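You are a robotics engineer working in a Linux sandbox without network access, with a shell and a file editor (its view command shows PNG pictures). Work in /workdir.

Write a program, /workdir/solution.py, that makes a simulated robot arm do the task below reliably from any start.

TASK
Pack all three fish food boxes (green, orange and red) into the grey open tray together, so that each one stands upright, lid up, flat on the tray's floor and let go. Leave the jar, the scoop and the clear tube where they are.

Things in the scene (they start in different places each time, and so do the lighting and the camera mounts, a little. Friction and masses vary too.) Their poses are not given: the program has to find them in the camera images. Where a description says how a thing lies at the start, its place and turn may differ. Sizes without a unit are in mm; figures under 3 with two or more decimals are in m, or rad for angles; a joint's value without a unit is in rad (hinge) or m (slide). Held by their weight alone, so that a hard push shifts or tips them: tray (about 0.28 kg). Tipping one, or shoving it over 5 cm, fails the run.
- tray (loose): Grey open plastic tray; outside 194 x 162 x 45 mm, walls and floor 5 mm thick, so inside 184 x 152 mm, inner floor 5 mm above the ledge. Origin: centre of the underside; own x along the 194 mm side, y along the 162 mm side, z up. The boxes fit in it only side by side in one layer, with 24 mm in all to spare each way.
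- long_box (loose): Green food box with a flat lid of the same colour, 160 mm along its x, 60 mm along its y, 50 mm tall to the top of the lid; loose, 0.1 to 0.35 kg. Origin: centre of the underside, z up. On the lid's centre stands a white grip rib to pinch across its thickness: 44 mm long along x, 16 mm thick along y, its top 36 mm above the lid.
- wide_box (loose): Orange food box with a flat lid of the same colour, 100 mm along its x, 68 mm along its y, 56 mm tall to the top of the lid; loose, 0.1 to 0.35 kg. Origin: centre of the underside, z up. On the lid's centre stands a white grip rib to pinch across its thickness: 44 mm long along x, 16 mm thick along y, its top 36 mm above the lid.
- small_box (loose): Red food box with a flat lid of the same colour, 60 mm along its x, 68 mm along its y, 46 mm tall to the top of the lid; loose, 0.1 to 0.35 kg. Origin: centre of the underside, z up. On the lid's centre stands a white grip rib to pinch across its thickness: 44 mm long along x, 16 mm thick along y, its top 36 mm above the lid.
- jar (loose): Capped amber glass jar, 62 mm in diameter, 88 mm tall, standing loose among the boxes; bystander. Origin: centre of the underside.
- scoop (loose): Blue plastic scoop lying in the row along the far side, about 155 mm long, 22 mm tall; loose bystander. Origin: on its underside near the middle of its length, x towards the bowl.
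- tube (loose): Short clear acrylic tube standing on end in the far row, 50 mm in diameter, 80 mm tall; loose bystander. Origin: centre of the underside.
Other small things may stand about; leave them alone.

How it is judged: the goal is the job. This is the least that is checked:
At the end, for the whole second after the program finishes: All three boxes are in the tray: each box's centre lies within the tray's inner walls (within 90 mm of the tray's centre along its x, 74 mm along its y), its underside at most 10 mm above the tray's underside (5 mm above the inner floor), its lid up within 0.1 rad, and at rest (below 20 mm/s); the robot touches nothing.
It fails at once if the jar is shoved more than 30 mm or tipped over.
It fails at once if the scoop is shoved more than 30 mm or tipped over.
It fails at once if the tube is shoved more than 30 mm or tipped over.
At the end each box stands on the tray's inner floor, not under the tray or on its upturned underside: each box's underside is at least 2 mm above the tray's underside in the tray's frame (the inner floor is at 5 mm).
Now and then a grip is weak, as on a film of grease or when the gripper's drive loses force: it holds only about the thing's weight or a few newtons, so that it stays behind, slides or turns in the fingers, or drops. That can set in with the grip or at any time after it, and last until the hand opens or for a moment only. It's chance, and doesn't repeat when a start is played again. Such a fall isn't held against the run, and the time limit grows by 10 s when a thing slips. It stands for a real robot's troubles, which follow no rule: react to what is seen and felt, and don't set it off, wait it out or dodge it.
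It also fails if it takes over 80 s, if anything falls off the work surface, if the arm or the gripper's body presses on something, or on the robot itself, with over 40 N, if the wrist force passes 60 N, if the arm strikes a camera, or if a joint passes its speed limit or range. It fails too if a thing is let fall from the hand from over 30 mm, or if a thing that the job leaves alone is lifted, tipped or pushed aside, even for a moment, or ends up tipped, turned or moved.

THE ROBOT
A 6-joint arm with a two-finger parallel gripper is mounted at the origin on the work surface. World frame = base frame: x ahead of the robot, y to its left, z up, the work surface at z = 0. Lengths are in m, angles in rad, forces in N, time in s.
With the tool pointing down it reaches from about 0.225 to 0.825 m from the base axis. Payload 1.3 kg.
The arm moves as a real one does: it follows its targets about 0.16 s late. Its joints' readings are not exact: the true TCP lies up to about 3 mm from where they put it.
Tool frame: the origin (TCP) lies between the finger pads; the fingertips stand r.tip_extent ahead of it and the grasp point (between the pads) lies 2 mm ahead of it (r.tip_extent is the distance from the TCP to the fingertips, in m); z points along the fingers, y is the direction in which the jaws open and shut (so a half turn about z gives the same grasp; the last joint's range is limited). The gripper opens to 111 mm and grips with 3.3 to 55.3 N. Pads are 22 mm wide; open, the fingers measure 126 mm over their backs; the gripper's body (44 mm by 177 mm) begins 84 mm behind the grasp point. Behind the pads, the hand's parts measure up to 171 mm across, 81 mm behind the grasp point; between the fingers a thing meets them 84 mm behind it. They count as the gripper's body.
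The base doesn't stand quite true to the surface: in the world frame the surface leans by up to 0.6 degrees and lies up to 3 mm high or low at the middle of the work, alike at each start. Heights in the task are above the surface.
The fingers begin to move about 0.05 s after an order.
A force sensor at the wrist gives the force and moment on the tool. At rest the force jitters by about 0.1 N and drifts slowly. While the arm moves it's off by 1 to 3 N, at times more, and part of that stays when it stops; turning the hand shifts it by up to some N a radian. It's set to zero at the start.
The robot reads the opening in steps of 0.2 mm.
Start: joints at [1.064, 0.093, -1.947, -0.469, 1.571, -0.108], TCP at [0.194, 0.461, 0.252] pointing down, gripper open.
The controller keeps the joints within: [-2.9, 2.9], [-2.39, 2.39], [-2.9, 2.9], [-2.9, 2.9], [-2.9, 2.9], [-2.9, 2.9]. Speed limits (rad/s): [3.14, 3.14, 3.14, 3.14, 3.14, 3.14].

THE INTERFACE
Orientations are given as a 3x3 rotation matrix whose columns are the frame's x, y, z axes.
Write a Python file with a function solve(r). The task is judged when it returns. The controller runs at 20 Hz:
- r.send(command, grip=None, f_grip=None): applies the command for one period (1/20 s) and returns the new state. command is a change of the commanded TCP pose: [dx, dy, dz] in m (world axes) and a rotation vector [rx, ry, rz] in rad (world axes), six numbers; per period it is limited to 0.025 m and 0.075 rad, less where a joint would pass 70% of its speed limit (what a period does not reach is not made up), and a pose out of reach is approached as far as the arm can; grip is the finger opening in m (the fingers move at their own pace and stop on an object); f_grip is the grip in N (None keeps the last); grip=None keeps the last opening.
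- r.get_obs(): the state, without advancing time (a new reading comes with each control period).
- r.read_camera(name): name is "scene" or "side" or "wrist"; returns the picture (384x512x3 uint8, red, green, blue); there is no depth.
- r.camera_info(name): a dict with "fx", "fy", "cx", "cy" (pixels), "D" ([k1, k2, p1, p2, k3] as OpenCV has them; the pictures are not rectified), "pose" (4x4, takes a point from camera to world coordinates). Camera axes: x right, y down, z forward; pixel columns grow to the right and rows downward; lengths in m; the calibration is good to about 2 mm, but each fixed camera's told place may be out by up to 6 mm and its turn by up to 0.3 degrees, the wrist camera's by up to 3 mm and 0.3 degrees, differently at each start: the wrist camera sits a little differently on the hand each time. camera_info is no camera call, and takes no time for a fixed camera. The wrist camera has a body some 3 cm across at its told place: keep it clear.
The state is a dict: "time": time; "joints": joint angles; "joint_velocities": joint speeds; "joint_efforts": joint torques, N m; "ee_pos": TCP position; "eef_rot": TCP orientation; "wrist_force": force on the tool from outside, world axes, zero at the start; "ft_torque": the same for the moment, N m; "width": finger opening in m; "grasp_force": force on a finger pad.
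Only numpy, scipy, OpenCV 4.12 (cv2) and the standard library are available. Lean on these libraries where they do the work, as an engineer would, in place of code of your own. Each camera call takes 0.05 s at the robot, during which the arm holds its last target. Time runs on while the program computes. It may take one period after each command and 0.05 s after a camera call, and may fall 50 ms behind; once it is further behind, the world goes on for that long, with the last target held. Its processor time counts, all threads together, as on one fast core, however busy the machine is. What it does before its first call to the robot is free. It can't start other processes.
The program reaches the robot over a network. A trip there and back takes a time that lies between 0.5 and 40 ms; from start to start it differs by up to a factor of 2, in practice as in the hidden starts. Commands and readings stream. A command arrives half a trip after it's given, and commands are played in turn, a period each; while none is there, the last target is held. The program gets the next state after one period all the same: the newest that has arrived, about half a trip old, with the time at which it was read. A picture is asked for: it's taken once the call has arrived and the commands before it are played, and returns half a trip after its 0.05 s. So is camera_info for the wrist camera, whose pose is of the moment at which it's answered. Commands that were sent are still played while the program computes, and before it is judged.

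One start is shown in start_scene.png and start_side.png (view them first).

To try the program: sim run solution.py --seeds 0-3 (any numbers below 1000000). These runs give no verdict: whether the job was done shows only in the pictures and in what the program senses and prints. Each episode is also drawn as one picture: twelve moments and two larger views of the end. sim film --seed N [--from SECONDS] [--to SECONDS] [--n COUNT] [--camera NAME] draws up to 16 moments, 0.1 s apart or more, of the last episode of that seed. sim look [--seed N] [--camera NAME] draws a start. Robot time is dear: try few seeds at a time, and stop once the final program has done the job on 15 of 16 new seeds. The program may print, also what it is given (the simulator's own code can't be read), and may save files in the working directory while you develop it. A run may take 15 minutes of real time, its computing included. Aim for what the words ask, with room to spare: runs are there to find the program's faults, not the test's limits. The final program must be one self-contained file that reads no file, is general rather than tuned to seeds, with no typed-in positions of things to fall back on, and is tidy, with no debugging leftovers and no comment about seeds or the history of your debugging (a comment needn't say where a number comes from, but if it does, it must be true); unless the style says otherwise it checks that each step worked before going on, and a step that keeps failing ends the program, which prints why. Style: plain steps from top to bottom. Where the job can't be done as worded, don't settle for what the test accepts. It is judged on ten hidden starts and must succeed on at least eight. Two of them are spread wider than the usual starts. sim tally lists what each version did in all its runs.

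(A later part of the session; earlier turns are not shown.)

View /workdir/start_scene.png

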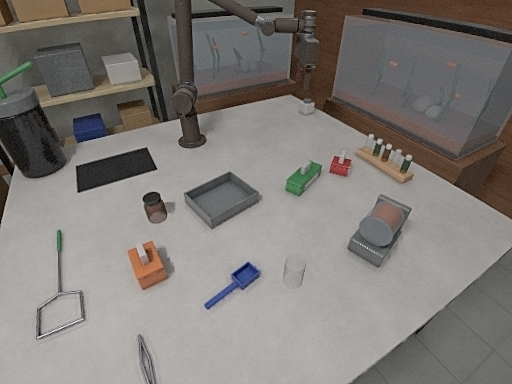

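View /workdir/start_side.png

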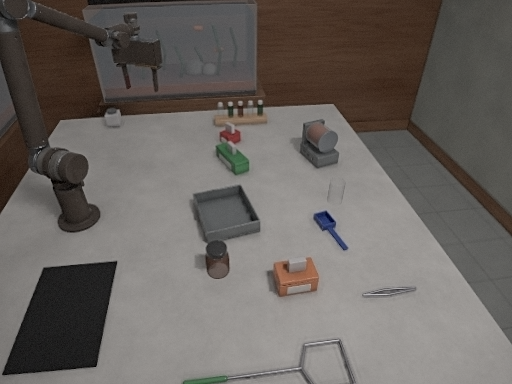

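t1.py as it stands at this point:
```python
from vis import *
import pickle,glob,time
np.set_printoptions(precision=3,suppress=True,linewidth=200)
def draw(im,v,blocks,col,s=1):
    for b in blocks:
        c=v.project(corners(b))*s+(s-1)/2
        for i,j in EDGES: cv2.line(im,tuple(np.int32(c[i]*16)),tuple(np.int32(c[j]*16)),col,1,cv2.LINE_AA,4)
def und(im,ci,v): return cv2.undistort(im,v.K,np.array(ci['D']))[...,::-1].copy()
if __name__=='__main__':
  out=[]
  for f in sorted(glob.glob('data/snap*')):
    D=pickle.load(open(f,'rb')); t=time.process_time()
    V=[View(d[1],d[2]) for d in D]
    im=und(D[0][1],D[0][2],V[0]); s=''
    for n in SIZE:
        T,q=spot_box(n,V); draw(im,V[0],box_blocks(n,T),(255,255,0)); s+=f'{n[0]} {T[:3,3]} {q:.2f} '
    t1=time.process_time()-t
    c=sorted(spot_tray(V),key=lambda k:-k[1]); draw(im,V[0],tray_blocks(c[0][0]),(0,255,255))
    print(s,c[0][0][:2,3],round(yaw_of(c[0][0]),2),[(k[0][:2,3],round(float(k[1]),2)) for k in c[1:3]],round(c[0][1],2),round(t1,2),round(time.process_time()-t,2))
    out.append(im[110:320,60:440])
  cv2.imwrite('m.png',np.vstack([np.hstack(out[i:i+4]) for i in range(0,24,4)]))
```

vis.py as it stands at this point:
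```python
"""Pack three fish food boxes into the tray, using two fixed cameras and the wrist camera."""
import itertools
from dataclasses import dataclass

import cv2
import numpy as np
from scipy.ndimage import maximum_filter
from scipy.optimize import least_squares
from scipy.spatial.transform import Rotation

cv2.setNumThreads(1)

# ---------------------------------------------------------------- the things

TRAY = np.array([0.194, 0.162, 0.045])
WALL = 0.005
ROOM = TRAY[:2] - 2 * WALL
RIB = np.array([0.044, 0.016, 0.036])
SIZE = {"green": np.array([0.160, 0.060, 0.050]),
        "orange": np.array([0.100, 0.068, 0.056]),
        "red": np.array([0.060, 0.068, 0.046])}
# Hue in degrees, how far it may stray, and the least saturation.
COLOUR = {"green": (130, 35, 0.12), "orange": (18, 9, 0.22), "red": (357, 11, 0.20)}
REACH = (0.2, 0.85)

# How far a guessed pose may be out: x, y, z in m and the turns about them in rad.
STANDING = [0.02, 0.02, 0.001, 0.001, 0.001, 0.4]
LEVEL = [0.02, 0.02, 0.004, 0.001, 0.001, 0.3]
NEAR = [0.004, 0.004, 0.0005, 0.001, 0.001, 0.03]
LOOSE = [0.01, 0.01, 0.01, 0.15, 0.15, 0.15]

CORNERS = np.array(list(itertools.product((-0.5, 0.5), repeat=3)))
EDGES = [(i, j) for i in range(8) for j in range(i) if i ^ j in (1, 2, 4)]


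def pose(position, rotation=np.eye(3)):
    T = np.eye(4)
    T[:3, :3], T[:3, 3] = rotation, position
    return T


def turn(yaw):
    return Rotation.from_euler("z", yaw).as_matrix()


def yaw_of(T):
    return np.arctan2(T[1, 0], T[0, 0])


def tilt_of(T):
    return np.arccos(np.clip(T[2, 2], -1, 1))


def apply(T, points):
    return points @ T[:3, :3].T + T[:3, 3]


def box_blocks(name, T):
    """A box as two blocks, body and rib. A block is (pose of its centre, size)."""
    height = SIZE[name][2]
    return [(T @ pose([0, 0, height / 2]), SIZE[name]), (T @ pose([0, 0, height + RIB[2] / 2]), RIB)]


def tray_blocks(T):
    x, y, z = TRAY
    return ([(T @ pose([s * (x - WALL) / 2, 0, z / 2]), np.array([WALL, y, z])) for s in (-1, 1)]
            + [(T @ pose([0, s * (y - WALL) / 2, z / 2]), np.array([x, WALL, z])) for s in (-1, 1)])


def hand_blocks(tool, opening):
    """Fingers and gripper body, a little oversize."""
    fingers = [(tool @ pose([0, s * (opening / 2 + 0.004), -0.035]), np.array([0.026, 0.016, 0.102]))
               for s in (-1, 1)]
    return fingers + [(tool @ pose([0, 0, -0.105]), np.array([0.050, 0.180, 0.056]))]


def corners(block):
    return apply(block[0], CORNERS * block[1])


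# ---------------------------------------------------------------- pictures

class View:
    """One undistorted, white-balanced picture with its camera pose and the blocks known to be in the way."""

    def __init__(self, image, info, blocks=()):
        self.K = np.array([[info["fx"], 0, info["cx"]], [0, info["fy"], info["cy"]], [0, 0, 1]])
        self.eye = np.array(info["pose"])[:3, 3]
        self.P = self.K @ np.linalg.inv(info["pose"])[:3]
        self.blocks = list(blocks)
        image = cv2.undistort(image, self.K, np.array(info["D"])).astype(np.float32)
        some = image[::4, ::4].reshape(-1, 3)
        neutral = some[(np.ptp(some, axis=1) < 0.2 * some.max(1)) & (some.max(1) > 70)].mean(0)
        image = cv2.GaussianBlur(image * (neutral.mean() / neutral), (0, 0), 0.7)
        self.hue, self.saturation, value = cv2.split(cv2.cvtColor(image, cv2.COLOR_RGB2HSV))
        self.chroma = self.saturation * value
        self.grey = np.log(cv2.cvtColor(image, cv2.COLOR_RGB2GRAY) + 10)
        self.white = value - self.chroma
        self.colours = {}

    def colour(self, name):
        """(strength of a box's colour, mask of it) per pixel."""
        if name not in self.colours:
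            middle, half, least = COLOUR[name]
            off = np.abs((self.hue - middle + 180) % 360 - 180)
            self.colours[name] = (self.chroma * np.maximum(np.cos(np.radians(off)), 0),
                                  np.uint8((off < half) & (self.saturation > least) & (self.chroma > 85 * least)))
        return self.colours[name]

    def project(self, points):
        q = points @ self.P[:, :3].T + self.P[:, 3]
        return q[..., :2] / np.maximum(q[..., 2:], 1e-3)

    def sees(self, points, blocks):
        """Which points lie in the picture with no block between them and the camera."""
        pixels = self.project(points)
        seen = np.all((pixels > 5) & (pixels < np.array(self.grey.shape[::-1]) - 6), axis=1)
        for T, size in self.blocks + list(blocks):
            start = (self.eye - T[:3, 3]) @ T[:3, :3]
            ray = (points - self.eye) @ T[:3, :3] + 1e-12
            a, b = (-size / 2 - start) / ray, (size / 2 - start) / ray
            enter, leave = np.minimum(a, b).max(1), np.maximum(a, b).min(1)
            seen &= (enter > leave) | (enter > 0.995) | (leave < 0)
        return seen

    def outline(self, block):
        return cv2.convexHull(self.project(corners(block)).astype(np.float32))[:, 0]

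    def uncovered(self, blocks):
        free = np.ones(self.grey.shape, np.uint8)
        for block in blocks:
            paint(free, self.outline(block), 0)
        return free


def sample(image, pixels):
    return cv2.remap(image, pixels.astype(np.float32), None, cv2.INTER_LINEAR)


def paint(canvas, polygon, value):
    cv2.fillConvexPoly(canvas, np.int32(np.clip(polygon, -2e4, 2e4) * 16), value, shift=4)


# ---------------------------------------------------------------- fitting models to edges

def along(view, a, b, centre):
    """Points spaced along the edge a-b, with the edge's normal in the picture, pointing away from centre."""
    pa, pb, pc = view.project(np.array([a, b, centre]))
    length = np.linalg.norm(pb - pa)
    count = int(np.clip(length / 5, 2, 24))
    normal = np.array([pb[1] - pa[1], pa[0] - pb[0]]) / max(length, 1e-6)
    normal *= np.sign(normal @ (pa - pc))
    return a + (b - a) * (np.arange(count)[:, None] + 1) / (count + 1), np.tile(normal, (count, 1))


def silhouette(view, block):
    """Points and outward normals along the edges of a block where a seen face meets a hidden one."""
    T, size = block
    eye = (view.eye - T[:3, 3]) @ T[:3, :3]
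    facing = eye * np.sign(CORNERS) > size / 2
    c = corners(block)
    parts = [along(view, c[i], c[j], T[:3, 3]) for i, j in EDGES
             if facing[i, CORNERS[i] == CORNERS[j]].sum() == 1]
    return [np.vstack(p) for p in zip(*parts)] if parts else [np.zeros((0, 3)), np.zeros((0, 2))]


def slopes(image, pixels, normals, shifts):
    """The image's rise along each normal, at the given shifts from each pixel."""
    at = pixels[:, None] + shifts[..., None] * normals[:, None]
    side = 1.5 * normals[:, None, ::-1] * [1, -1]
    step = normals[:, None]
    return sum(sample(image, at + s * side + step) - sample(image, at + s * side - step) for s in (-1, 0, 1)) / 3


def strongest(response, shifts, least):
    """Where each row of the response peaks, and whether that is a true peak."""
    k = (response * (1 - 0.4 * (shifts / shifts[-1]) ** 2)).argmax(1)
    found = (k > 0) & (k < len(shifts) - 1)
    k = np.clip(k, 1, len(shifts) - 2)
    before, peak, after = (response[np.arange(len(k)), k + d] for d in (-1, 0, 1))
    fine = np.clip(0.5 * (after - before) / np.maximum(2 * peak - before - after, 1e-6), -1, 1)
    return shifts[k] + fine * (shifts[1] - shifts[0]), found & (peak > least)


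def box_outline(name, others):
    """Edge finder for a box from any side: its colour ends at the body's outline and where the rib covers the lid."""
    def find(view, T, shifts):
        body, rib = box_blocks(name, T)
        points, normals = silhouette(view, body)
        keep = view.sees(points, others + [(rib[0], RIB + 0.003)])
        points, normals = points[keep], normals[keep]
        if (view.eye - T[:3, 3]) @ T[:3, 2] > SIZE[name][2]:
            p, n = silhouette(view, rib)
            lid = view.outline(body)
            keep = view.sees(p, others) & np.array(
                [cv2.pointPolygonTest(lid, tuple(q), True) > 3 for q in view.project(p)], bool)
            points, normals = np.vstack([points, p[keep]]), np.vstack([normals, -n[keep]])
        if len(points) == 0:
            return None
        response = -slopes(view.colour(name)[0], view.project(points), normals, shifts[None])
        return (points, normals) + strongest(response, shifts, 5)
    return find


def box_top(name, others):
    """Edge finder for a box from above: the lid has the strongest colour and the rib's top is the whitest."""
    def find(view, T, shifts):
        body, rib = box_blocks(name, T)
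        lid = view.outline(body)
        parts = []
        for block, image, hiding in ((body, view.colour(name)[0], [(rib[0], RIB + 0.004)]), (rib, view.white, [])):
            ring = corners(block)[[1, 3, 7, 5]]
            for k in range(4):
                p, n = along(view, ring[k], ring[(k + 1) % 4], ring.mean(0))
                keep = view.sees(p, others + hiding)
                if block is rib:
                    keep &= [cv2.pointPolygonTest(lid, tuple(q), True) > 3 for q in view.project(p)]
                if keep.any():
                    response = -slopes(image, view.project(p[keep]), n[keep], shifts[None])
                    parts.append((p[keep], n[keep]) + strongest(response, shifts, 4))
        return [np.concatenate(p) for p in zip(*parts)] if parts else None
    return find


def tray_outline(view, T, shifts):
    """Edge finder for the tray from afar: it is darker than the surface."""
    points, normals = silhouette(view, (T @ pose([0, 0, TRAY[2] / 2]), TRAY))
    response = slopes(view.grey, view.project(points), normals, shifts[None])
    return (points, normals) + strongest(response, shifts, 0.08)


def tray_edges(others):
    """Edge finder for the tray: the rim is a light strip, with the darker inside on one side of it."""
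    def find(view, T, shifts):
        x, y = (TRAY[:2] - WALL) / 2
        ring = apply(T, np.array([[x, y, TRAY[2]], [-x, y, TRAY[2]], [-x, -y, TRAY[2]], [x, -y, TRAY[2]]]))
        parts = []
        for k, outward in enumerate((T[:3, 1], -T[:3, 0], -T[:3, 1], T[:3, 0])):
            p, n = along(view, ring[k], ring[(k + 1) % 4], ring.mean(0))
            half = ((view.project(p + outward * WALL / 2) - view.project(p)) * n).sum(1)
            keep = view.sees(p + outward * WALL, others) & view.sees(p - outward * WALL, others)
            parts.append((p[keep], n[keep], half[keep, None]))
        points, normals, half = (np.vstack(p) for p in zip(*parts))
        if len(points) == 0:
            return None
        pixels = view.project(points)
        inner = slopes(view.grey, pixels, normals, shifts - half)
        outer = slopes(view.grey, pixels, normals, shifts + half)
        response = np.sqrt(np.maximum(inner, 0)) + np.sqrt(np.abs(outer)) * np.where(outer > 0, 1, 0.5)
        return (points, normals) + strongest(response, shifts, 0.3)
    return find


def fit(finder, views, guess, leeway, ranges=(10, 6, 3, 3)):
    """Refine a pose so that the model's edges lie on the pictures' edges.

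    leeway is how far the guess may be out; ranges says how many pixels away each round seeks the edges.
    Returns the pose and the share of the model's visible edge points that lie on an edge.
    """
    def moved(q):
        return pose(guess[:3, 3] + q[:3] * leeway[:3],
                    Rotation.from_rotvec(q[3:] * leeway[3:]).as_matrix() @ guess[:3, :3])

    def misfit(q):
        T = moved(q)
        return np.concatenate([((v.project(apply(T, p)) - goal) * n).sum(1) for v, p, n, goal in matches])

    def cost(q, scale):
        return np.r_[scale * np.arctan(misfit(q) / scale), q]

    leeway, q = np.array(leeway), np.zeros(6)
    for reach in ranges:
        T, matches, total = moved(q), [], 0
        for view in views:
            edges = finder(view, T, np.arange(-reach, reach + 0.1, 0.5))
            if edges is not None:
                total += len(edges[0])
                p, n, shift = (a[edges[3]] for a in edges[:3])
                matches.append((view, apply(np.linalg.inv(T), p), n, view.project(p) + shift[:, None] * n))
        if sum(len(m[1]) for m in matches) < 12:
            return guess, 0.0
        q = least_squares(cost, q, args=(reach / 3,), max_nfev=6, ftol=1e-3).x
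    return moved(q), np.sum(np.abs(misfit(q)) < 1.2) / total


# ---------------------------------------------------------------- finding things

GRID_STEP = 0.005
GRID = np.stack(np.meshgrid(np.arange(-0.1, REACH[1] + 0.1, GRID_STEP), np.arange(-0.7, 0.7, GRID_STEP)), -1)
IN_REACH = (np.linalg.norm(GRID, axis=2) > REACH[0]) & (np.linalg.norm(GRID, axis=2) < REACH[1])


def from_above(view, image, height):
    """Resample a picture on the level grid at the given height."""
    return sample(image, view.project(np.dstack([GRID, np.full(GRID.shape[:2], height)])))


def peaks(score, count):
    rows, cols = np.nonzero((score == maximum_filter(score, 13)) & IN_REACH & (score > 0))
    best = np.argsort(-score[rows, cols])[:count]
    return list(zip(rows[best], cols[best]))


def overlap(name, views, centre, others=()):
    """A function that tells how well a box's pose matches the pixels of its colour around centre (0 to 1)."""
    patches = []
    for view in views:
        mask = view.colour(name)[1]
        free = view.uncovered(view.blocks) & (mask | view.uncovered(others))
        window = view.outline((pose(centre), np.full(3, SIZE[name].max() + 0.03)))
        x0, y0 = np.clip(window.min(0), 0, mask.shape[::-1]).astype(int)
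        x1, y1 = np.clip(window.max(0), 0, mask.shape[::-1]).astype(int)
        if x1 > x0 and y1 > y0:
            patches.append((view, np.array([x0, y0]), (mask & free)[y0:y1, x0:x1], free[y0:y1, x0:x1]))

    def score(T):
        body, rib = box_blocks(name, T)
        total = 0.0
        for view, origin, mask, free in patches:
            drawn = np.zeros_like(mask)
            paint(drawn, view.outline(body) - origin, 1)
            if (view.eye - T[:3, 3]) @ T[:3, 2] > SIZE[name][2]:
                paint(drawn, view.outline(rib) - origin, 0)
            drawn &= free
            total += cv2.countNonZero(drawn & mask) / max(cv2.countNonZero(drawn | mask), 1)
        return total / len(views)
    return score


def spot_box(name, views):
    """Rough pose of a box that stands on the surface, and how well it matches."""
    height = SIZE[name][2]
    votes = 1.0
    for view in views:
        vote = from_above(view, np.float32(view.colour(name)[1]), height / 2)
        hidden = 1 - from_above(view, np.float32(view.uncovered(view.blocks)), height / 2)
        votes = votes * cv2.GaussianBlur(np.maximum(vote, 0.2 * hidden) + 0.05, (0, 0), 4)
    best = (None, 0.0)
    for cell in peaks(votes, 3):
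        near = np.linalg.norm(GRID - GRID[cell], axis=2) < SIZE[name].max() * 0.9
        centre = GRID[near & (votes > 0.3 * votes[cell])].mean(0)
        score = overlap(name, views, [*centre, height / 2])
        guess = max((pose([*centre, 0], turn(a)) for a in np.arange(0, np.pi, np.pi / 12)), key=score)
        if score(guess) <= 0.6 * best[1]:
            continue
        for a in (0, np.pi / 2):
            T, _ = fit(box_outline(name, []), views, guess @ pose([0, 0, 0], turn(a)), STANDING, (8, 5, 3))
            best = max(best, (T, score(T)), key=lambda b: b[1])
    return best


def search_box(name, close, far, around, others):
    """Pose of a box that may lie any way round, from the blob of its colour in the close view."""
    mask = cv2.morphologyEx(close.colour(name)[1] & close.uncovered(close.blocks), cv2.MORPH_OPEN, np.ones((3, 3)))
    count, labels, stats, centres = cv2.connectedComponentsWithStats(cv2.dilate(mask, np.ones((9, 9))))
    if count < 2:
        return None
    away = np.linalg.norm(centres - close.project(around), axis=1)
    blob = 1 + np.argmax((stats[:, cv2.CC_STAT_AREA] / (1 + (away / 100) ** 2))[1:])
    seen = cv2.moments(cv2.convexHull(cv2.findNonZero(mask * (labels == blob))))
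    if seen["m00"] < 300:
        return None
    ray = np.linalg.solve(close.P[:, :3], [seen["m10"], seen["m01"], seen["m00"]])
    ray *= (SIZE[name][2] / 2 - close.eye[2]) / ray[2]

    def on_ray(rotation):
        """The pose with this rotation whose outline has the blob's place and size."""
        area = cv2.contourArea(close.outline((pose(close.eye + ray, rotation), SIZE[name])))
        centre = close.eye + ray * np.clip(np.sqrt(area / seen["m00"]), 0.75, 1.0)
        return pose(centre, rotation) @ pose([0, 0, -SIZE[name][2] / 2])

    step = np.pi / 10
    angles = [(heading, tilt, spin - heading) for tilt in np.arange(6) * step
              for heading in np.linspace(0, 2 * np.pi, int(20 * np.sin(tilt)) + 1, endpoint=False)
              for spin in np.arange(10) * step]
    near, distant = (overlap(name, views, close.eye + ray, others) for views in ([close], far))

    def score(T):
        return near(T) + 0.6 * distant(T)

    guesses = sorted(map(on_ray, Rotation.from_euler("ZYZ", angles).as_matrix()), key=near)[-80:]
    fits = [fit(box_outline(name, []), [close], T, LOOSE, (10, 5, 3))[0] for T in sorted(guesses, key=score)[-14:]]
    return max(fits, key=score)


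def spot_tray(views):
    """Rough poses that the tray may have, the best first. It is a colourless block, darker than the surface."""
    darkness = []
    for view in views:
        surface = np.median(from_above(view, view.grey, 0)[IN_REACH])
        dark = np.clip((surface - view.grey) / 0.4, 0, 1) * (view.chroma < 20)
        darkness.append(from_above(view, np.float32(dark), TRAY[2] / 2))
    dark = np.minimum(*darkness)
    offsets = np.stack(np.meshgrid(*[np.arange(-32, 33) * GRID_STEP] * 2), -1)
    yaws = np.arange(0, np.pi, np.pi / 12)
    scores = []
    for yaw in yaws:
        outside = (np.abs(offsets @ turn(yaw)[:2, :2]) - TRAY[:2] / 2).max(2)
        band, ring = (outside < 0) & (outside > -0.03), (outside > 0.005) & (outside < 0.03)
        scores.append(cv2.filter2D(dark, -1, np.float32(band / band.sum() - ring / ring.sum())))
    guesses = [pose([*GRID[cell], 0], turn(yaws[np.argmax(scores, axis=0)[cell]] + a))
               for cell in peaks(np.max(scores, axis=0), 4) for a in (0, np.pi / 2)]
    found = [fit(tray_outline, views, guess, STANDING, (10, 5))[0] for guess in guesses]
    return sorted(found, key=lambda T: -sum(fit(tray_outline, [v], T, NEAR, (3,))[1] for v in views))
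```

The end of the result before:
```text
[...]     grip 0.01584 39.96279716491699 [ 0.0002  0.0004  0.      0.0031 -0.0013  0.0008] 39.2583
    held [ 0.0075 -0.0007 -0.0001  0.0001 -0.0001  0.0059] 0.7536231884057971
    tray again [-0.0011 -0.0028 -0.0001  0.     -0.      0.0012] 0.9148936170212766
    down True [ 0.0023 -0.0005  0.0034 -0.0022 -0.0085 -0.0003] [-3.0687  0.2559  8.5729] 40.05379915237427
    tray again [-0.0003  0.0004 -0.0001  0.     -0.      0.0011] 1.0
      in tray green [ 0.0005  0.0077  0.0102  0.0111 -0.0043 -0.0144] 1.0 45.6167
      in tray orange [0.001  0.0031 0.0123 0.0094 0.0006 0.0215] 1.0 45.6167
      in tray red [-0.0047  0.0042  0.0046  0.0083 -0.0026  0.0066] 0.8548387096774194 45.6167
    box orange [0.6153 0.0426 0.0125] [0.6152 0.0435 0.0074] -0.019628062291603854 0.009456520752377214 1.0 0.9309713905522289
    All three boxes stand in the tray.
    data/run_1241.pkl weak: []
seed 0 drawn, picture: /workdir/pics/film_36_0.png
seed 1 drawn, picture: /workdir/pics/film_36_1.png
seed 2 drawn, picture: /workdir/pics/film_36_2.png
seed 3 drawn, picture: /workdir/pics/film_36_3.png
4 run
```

```bash
cd /workdir; cat > t4.py <<'E'
from t1 import *
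import sys
out=[];prof=[]
for f in ('43911','66129','44373','1241'):
    log,pics=pickle.load(open(f'data/run_{f}.pkl','rb'))
    _,im,ci,o=pics[2]; tool=pose(o['ee_pos'],o['eef_rot']); v=View(im,ci,hand_blocks(tool,o['width']))
    g=pose([*tool[:2,3],0],turn(yaw_of(tool)))@pose([.04,0,0])
    T,m=fit(tray_edges([]),[v],g,LEVEL,(18,8,4,3)); print(T[:3,3],m)
    x,y=TRAY[:2]/2; d=np.arange(-12,8.1,1)*1e-3; t=np.linspace(-.6,.6,40)
    for nm,P in (('+x',lambda a,b:[x+a,b*y,.045]),('-x',lambda a,b:[-x-a,b*y*.4,.045]),('+y',lambda a,b:[b*x,y+a,.045]),('-y',lambda a,b:[b*x,-y-a,.045])):
        pts=np.array([[P(a,b) for a in d] for b in t])
        print(nm,(np.exp(sample(v.grey,v.project(apply(T,pts))).mean(0))-10).round().astype(int))
    s=4;I=cv2.resize(und(im,ci,v),None,fx=s,fy=s,interpolation=cv2.INTER_CUBIC)
    p,nn,sh,ok=tray_edges([])(v,T,np.arange(-3,3.1,.5))
    for q,g_ in zip(v.project(p)+nn*sh[:,None],ok): cv2.circle(I,tuple(np.int32(q*s+1.5)),2,(0,255,255) if g_ else (255,0,255),-1)
    out.append(I[150:1050,600:1400])
print((d*1e3).round())
cv2.imwrite('m.png',np.vstack([np.hstack(out[:2]),np.hstack(out[2:])]))
out=[]
for f in ('43911','66129','44373','1241'):
    log,pics=pickle.load(open(f'data/run_{f}.pkl','rb'))
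    p=[p for p in pics if p[3]['width']<.02 and p[0]=='wrist'][-1]
    v=View(p[1],p[2]); a=cv2.resize(p[1][140:320,160:340,::-1],None,fx=2.5,fy=2.5,interpolation=cv2.INTER_CUBIC)
    b=cv2.resize(np.uint8(np.clip(v.colour('red')[0]*2,0,255))[140:320,160:340],None,fx=2.5,fy=2.5,interpolation=cv2.INTER_CUBIC)
    out.append(np.vstack([a,np.dstack([b]*3)]))
cv2.imwrite('m2.png',np.hstack(out))
E
python3 t4.py
```

View /workdir/m.png

View /workdir/m2.png

```text
[ 0.67  -0.091 -0.007] 1.0
+x [ 40  42  45  48  50  51  54  66  86 103 112 125 149 170 177 177 177 176 177 177 178]
-x [ 84  85  87  90  92  93  94  95  96  96  97 100 106 114 122 124 121 117 115 117 121]
+y [ 53  55  57  59  60  62  68  82 101 117 131 148 166 178 184 185 185 186 186 186 187]
-y [ 94  91  90  90  93  96  98 101 102 103 104 107 112 118 121 119 114 111 113 116 118]
[ 0.572  0.058 -0.006] 1.0
+x [109 106 103 101 100 100 101 104 107 110 111 114 119 125 128 125 120 120 122 123 124]
-x [ 58  59  60  61  61  61  62  69  82 100 118 135 155 175 193 202 204 204 203 203 204]
+y [ 99  96  95  95  97  99 102 104 106 107 109 112 119 126 128 125 121 119 122 125 128]
-y [ 74  76  78  79  80  81  87 100 116 131 145 164 185 199 205 206 207 207 208 208 209]
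[ 0.482 -0.105  0.001] 0.9875
+x [ 44  47  50  53  55  55  58  69  90 115 139 160 177 187 190 191 191 191 191 192 194]
-x [104 105 107 108 108 110 115 125 135 134 127 120 117 119 122 124 126 127 128 129 130]
+y [ 64  66  68  70  71  72  76  87 102 114 124 139 161 181 191 194 194 194 195 196 197]
-y [ 69  68  71  73  74  76  80  91 105 115 123 135 156 177 189 192 193 194 194 195 196]
[ 0.58   0.011 -0.006] 1.0
+x [102  99  94  91  92  95 100 104 107 110 111 113 119 127 129 123 113 105 104 107 108]
-x [ 53  55  56  57  57  58  61  71  86 105 123 140 157 172 181 185 186 186 187 188 188]
+y [ 51  53  55  56  57  59  66  81 101 119 131 145 161 175 182 185 185 186 187 187 188]
-y [102  99  96  94  92  92  94  97  99 101 103 107 113 121 124 119 109 101  97  96  97]
[-12. -11. -10.  -9.  -8.  -7.  -6.  -5.  -4.  -3.  -2.  -1.   0.   1.   2.   3.   4.   5.   6.   7.   8.]
```

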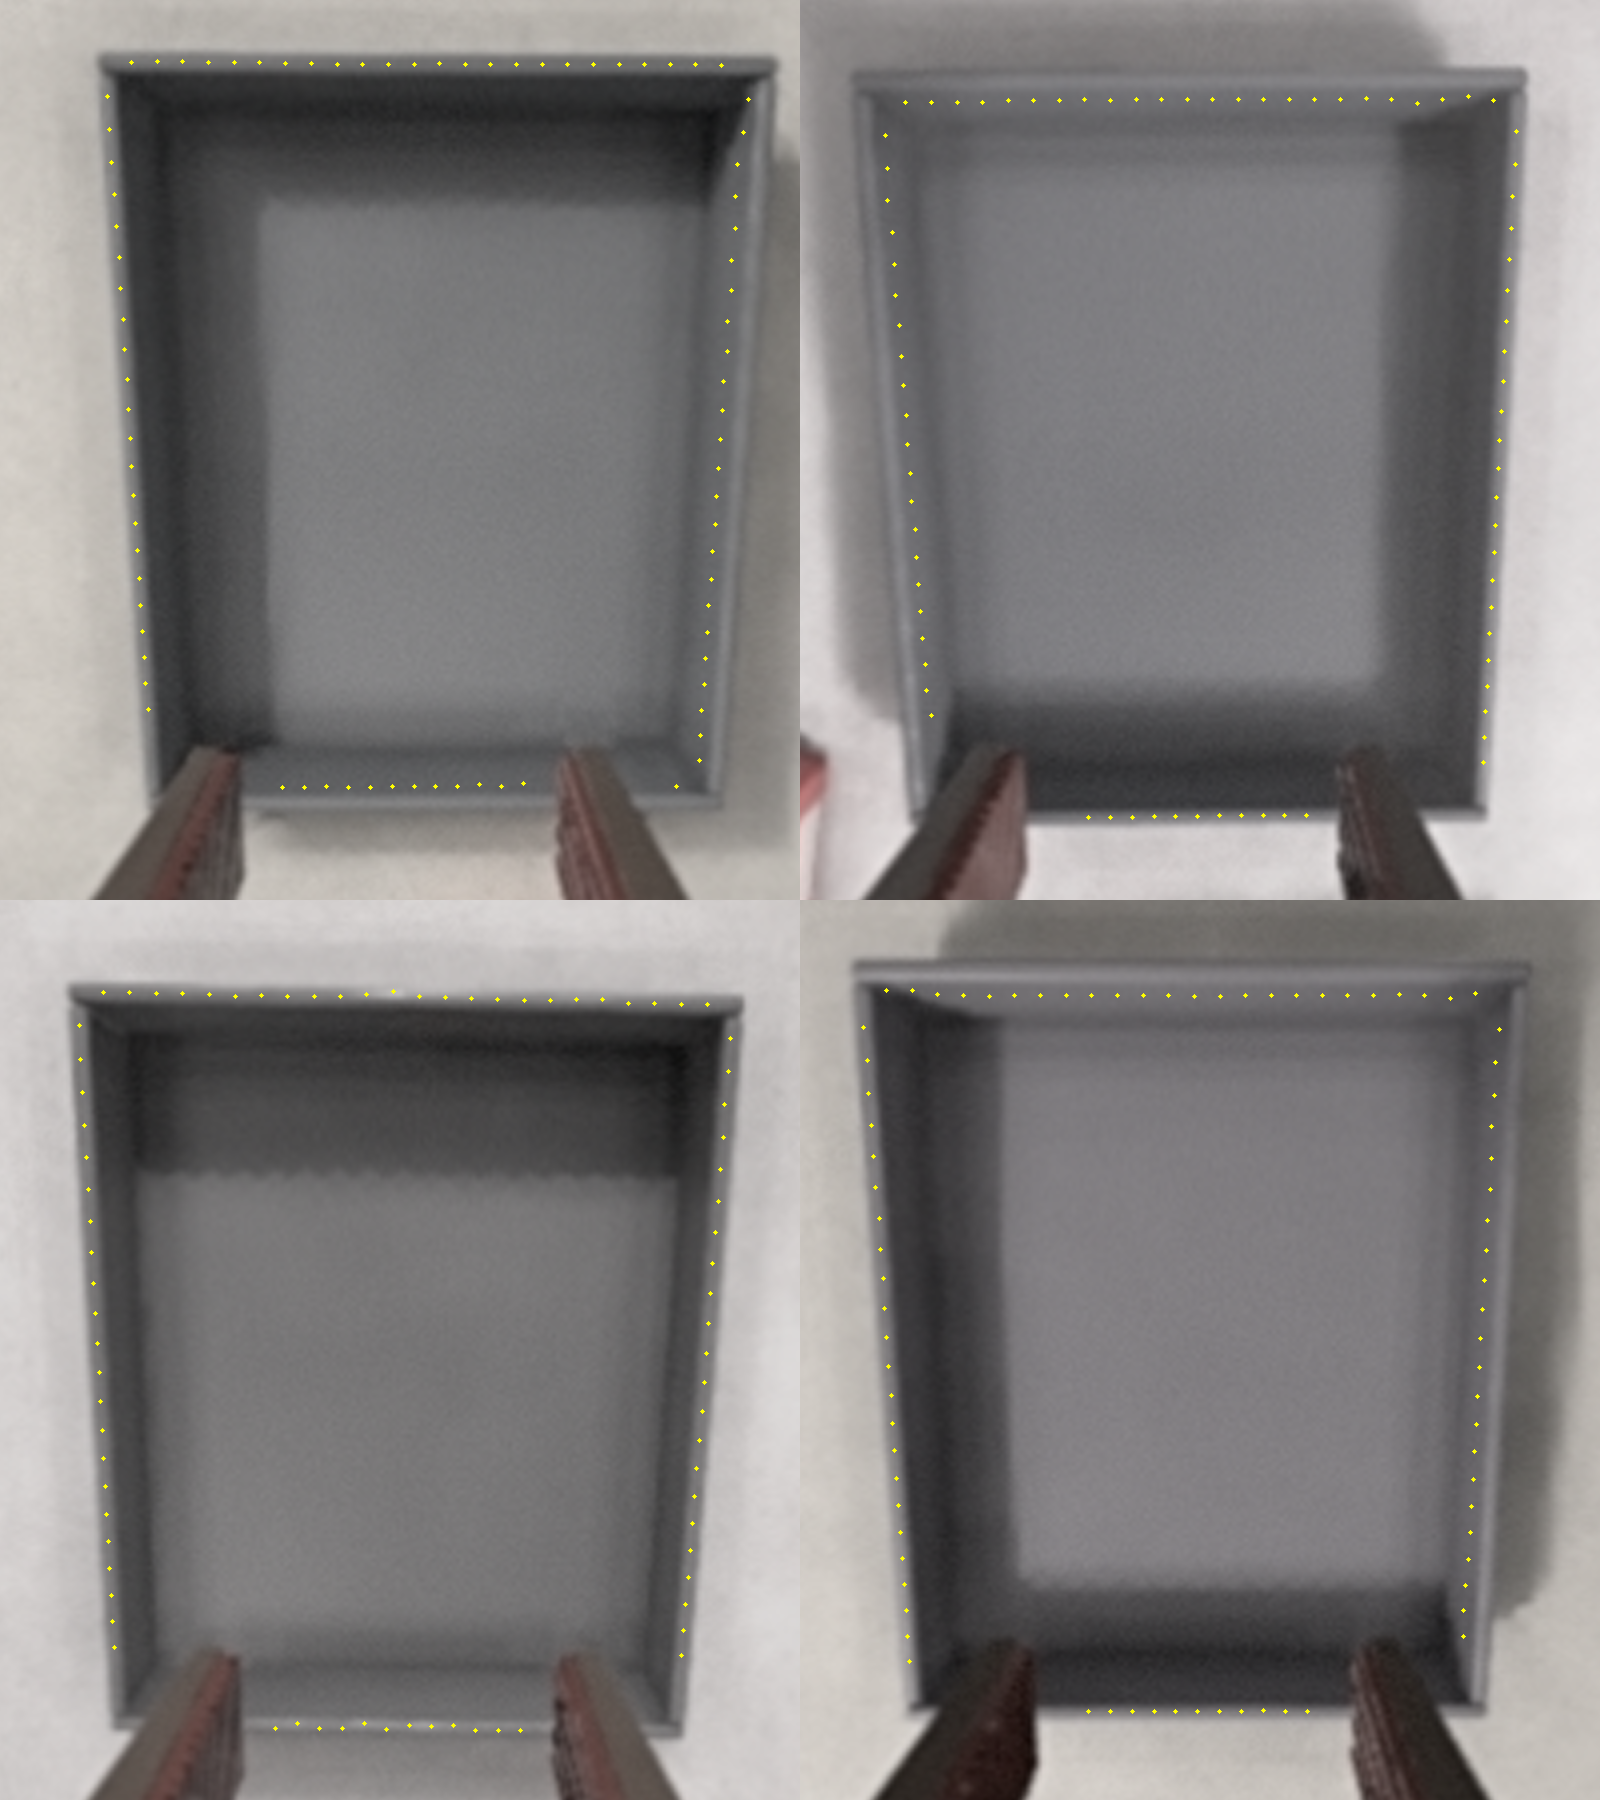

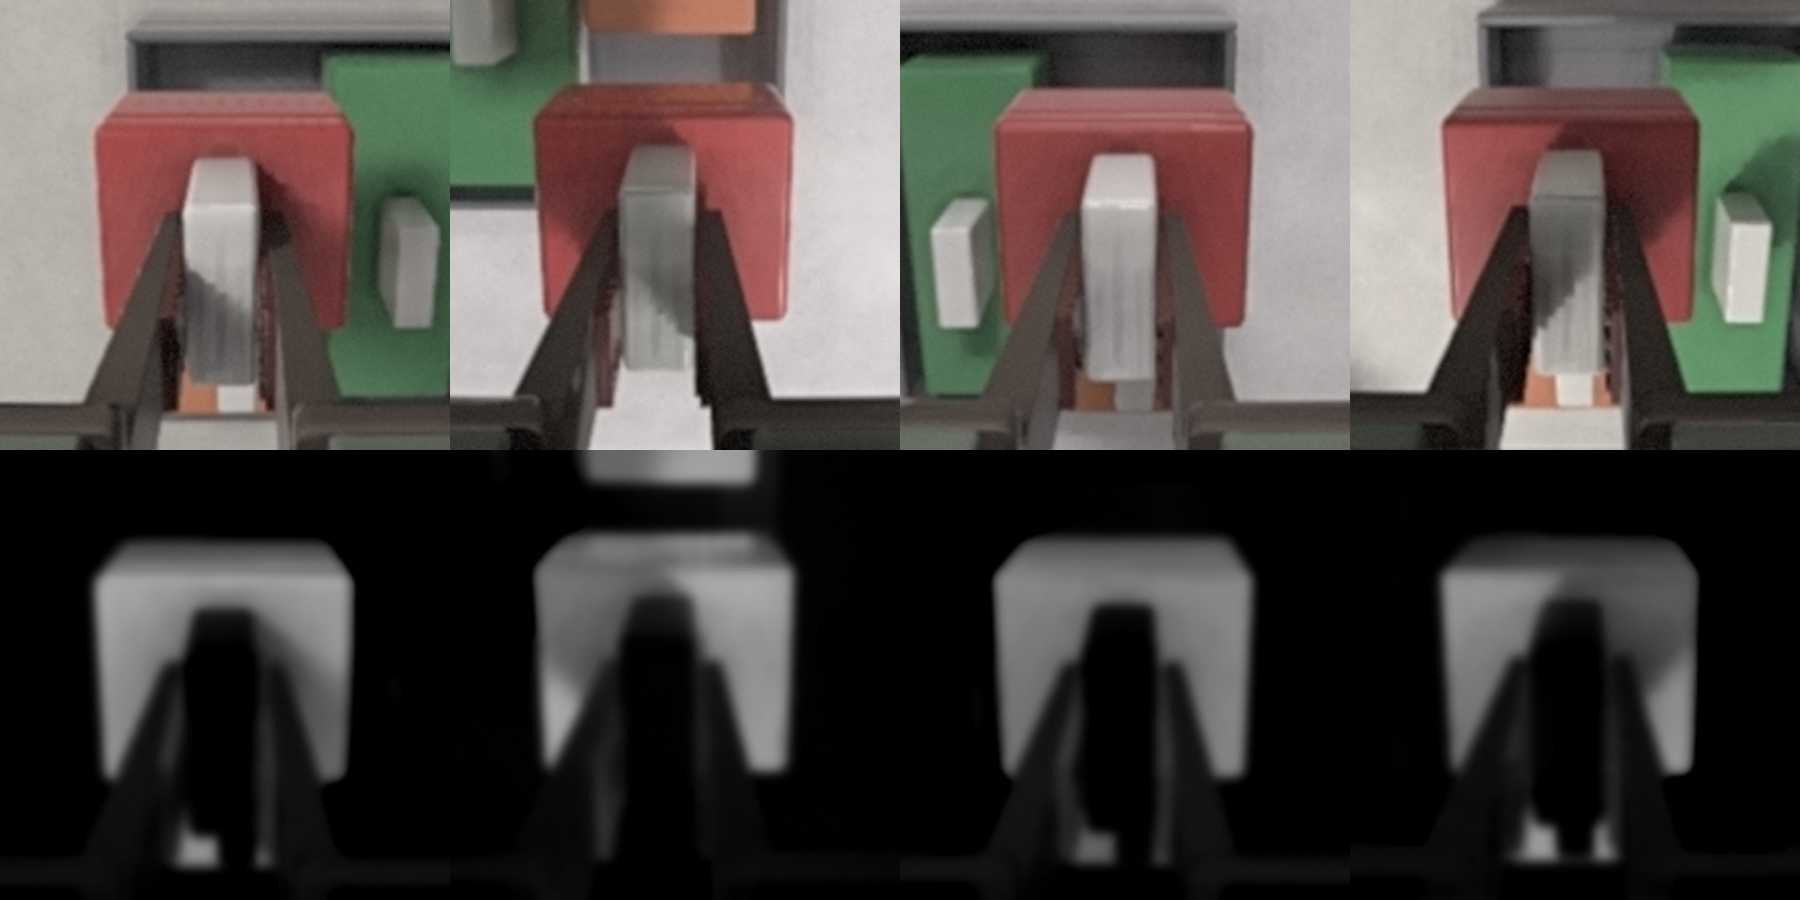

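```bash
cd /workdir; python3 - <<'E'
s=open('vis.py').read()
s=s.replace('''        response = np.sqrt(np.maximum(inner, 0)) + np.sqrt(np.abs(outer)) * np.where(outer > 0, 1, 0.5)
        return (points, normals) + strongest(response, shifts, 0.3)''','''        rim = sample(view.grey, pixels[:, None] + shifts[:, None] * normals[:, None])
        too_light = np.maximum(rim - np.percentile(view.grey[::8, ::8], 80) + 0.25, 0)
        response = inner + np.where(outer > 0, 0.4, -1) * outer - 2 * too_light
        return (points, normals) + strongest(response, shifts, 0.03)''')
s=s.replace('''the rim is a light strip, with the darker inside on one side of it."""''','''the rim is lighter than the inner wall, and darker than the lit surface."""''')
a=s.index('def box_top'); b=s.index('def tray_outline')
s=s[:a]+'''def box_top(name, others):
    """Edge finder for a box from above: the lid has the strongest colour and the rib's top is the whitest."""
    def find(view, T, shifts):
        body, rib = box_blocks(name, T)
        colour, whole = view.colour(name)[0], view.outline(body)
        lid, crest = (view.project(corners(block)[TOP]) for block in (body, rib))
        parts = []
        for ring, image, hiding, usable in (
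                (corners(body)[TOP], colour, [(rib[0], RIB + 0.004)], lambda q: True),
                (corners(body)[BOTTOM], colour, [body, rib], lambda q: depth_in(lid, q) < -8),
                (corners(rib)[TOP], view.white, [], lambda q: depth_in(whole, q) > 3),
                (corners(rib)[BOTTOM], -colour, [rib], lambda q: depth_in(crest, q) < -8)):
            for k in range(4):
                p, n = along(view, ring[k], ring[(k + 1) % 4], ring.mean(0))
                keep = np.array([usable(q) for q in view.project(p)])
                if keep.any():
                    keep &= view.sees(p, others + hiding)
                if keep.any():
                    response = -slopes(image, view.project(p[keep]), n[keep], shifts[None])
                    parts.append((p[keep], n[keep]) + strongest(response, shifts, 4))
        return [np.concatenate(p) for p in zip(*parts)] if parts else None
    return find


'''+s[b:]
s=s.replace('''def paint(''','''def depth_in(polygon, pixel):
    return cv2.pointPolygonTest(np.float32(polygon), tuple(pixel), True)


def paint(''')
s=s.replace('''np.array(
                [cv2.pointPolygonTest(lid, tuple(q), True) > 3 for q in view.project(p)], bool)''','''np.array([depth_in(lid, q) > 3 for q in view.project(p)], bool)''')
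s=s.replace("EDGES = [","TOP, BOTTOM = [1, 3, 7, 5], [0, 2, 6, 4]\nEDGES = [")
open('vis.py','w').write(s)
E
cat > t5.py <<'E'
from t1 import *
FLIP=np.diag([1.,-1,-1])
for f in ('43911','66129','44373','1241'):
    log,pics=pickle.load(open(f'data/run_{f}.pkl','rb'))
    _,im,ci,o=pics[2]; tool=pose(o['ee_pos'],o['eef_rot']); v=View(im,ci,hand_blocks(tool,o['width']))
    g=pose([*tool[:2,3],0],turn(yaw_of(tool)))@pose([.04,0,0])
    T,m=fit(tray_edges([]),[v],g,LEVEL,(18,8,4,3)); print(f,T[:3,3],m, fit(tray_edges([]),[v],g@pose([0,0,0],turn(np.pi/2)),LEVEL,(18,8,4,3))[1])
    for _,im,ci,o in pics[3:]:
        tool=pose(o['ee_pos'],o['eef_rot'])
        if _!='wrist' or np.linalg.norm(tool[:2,3]-T[:2,3])>.09: continue
        v=View(im,ci,hand_blocks(tool,o['width'])); s=''; oth=[]
        if o['width']<.02:
            c=v.project(apply(tool,np.array([0,.022,.025]))).astype(int); c[1]-=10
            n=max(SIZE,key=lambda n:v.colour(n)[1][c[1]-3:c[1]+3,c[0]-3:c[0]+3].sum())
            g=tool@pose([0,0,SIZE[n][2]+.025],FLIP); t=time.process_time()
            for x in (0,-.005,.005,.009):
                B,mb=fit(box_top(n,[]),[v],g@pose([x,0,0]),LEVEL,(6,4,3)); s+=f' {(np.linalg.inv(g)@B)[:3,3]*1e3} {mb:.2f}'
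                if x==0: oth=box_blocks(n,B)
            s=n+s+' %.2f'%(time.process_time()-t)
        T2,m=fit(tray_edges(oth),[v],T,NEAR,(6,3,2)); print('   ',((T2-T)[:3,3]*1e3).round(1),'%.4f %.2f'%(yaw_of(T2)-yaw_of(T),m),s)
E
sed -i 's/precision=3/precision=4/' t1.py; python3 t5.py
```

```text
43911 [ 0.6717 -0.0932  0.001 ] 0.9876543209876543 0.5662650602409639
    [ 0.3  1.4 -0. ] 0.0027 1.00 green [-2.0193 -0.0178 -0.6045] 0.92 [-2.0205 -0.0174 -0.5842] 0.92 [ 6.672  -0.0311 -1.9808] 0.58 [ 6.6763 -0.0342 -1.9605] 0.56 0.09
    [-0.5 -0.3  0.3] -0.0012 0.85 
    [ 0.4 -0.1  0.6] 0.0034 1.00 orange [-2.162  -0.2893 -0.6331] 0.87 [-2.1564 -0.2977 -0.674 ] 0.87 [ 3.0698 -0.3209 -0.8948] 0.81 [ 6.6327 -0.3192 -0.9513] 0.60 0.10
    [ 0.6 -0.4  1.1] 0.0037 0.94 
    [ 0.6 -0.4  0.1] 0.0007 1.00 red [-2.1495 -0.4092  2.3781] 0.96 [-2.1653 -0.4073  2.3928] 0.96 [ 6.6484 -0.4058  1.8913] 0.60 [ 6.707  -0.4149  1.8718] 0.60 0.10
    [ 0.9 -1.1  0.2] 0.0006 0.86 
    [0.  0.1 1. ] 0.0018 1.00 
66129 [0.5751 0.0552 0.0031] 0.9625 0.6770833333333334
    [-0.5  2.4 -0.3] 0.0037 0.97 green [-2.3638  2.3378 -1.4862] 0.95 [-2.3731  2.3385 -1.4676] 0.95 [ 6.5059  2.2547 -2.1189] 0.57 [ 6.5048  2.2547 -2.1213] 0.57 0.09
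    [-0.3  1.2  0. ] 0.0009 0.97 
    [0.8 1.1 0.1] -0.0057 0.96 orange [-0.3069  2.4064  0.5706] 0.91 [-7.1111  2.3927  0.4276] 0.63 [4.7189 2.3801 0.2188] 0.84 [8.2342 2.3917 0.2892] 0.57 0.09
    [0.3 0.  0.4] -0.0027 1.00 
    [-0.1  0.3  0.6] -0.0012 1.00 red [0.0659 2.3442 1.2824] 0.77 [0.0219 2.3354 1.4799] 0.81 [8.7156 2.3185 1.2738] 0.62 [8.7308 2.3193 1.2731] 0.62 0.10
    [0.1 0.1 1. ] -0.0020 1.00 
44373 [ 0.4824 -0.1041  0.0009] 1.0 0.75
    [-0.3 -0.3  0.2] -0.0036 1.00 green [-2.533  -0.2248 -1.2286] 0.85 [-2.5354 -0.2208 -1.2418] 0.85 [ 5.8108 -0.2147 -2.1759] 0.59 [ 5.7741 -0.217  -2.316 ] 0.59 0.09
    [-0.3 -0.2  0.4] -0.0014 1.00 
    [-0.4 -0.5  0.5] -0.0016 1.00 
    [ 0.5 -0.6  0.3] -0.0048 1.00 green [ 0.3532 -0.0504 -2.4174] 0.86 [ 0.4082 -0.0558 -2.5996] 0.86 [ 5.4453 -0.0594 -3.2573] 0.58 [ 8.0681 -0.0636 -3.0642] 0.59 0.09
    [-0.3 -0.3  0.5] -0.0014 1.00 
    [-0.4 -0.3  0.6] -0.0018 1.00 
    [ 0.5 -0.7  0.2] -0.0046 1.00 green [ 0.1021 -0.0637 -2.5887] 0.86 [ 0.0824 -0.081  -2.4092] 0.85 [ 7.862  -0.0609 -3.0499] 0.59 [ 7.864  -0.0827 -3.1089] 0.59 0.10
    [ 0.  -0.6  0.9] -0.0026 1.00 
    [-0.2 -0.2  0.2] 0.0026 1.00 orange [ 3.3966  0.013  -1.5341] 0.89 [ 1.5161 -0.0147 -1.7569] 0.87 [ 5.8465 -0.0064 -1.9416] 0.77 [ 5.8506 -0.0101 -1.9316] 0.77 0.10
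    [-0.4 -0.7  0.4] 0.0001 0.87 
    [-1.  -0.4 -0. ] 0.0006 1.00 red [-1.4023  0.1046  1.4823] 0.77 [-1.4174  0.115   1.4124] 0.77 [7.4584 0.0422 1.1935] 0.60 [7.4628 0.0466 1.1479] 0.61 0.09
    [-0.8 -0.9  0.2] -0.0032 1.00 
1241 [0.5783 0.0079 0.002 ] 0.9506172839506173 0.75
    [ 0.6  1.5 -0.2] -0.0004 0.89 green [ 3.7316  0.6436 -1.8751] 0.86 [-7.7565  0.9361 -1.8361] 0.56 [ 3.7838  0.6098 -1.9402] 0.86 [ 8.7892  0.7081 -1.9854] 0.58 0.09
    [0.4 0.6 0.3] 0.0035 0.97 
    [-0.5 -2.2  0.3] 0.0045 0.90 orange [-1.3667  0.696  -0.8678] 0.95 [-1.3719  0.6972 -0.8776] 0.97 [ 3.9292  0.677  -0.7171] 0.84 [ 7.8385  0.6635 -0.7788] 0.59 0.09
    [-0.6 -0.5  0.4] 0.0051 0.73 
    [-0.2  0.8  0.2] 0.0055 0.88 
    [1.3 1.2 0. ] -0.0023 0.67 green [ 0.848   0.5505 -2.6702] 0.89 [-5.0086  0.6399 -2.7904] 0.52 [ 0.9729  0.5556 -2.4556] 0.94 [ 9.4991  0.5178 -2.562 ] 0.57 0.09
    [-0.1  0.4  0.3] 0.0075 0.87 
    [ 0.1  0.5 -0. ] 0.0058 0.84 
    [-0.3 -0.8 -0. ] 0.0048 0.91 red [-1.0278  0.6816  0.332 ] 0.80 [-1.0938  0.6892  0.4015] 0.80 [ 7.6738  0.6637 -0.0185] 0.58 [ 7.6581  0.6627 -0.0374] 0.58 0.09
    [-0.5 -0.7  0.2] 0.0040 0.87 
    [-0.6 -2.2  0.7] 0.0032 0.77
```

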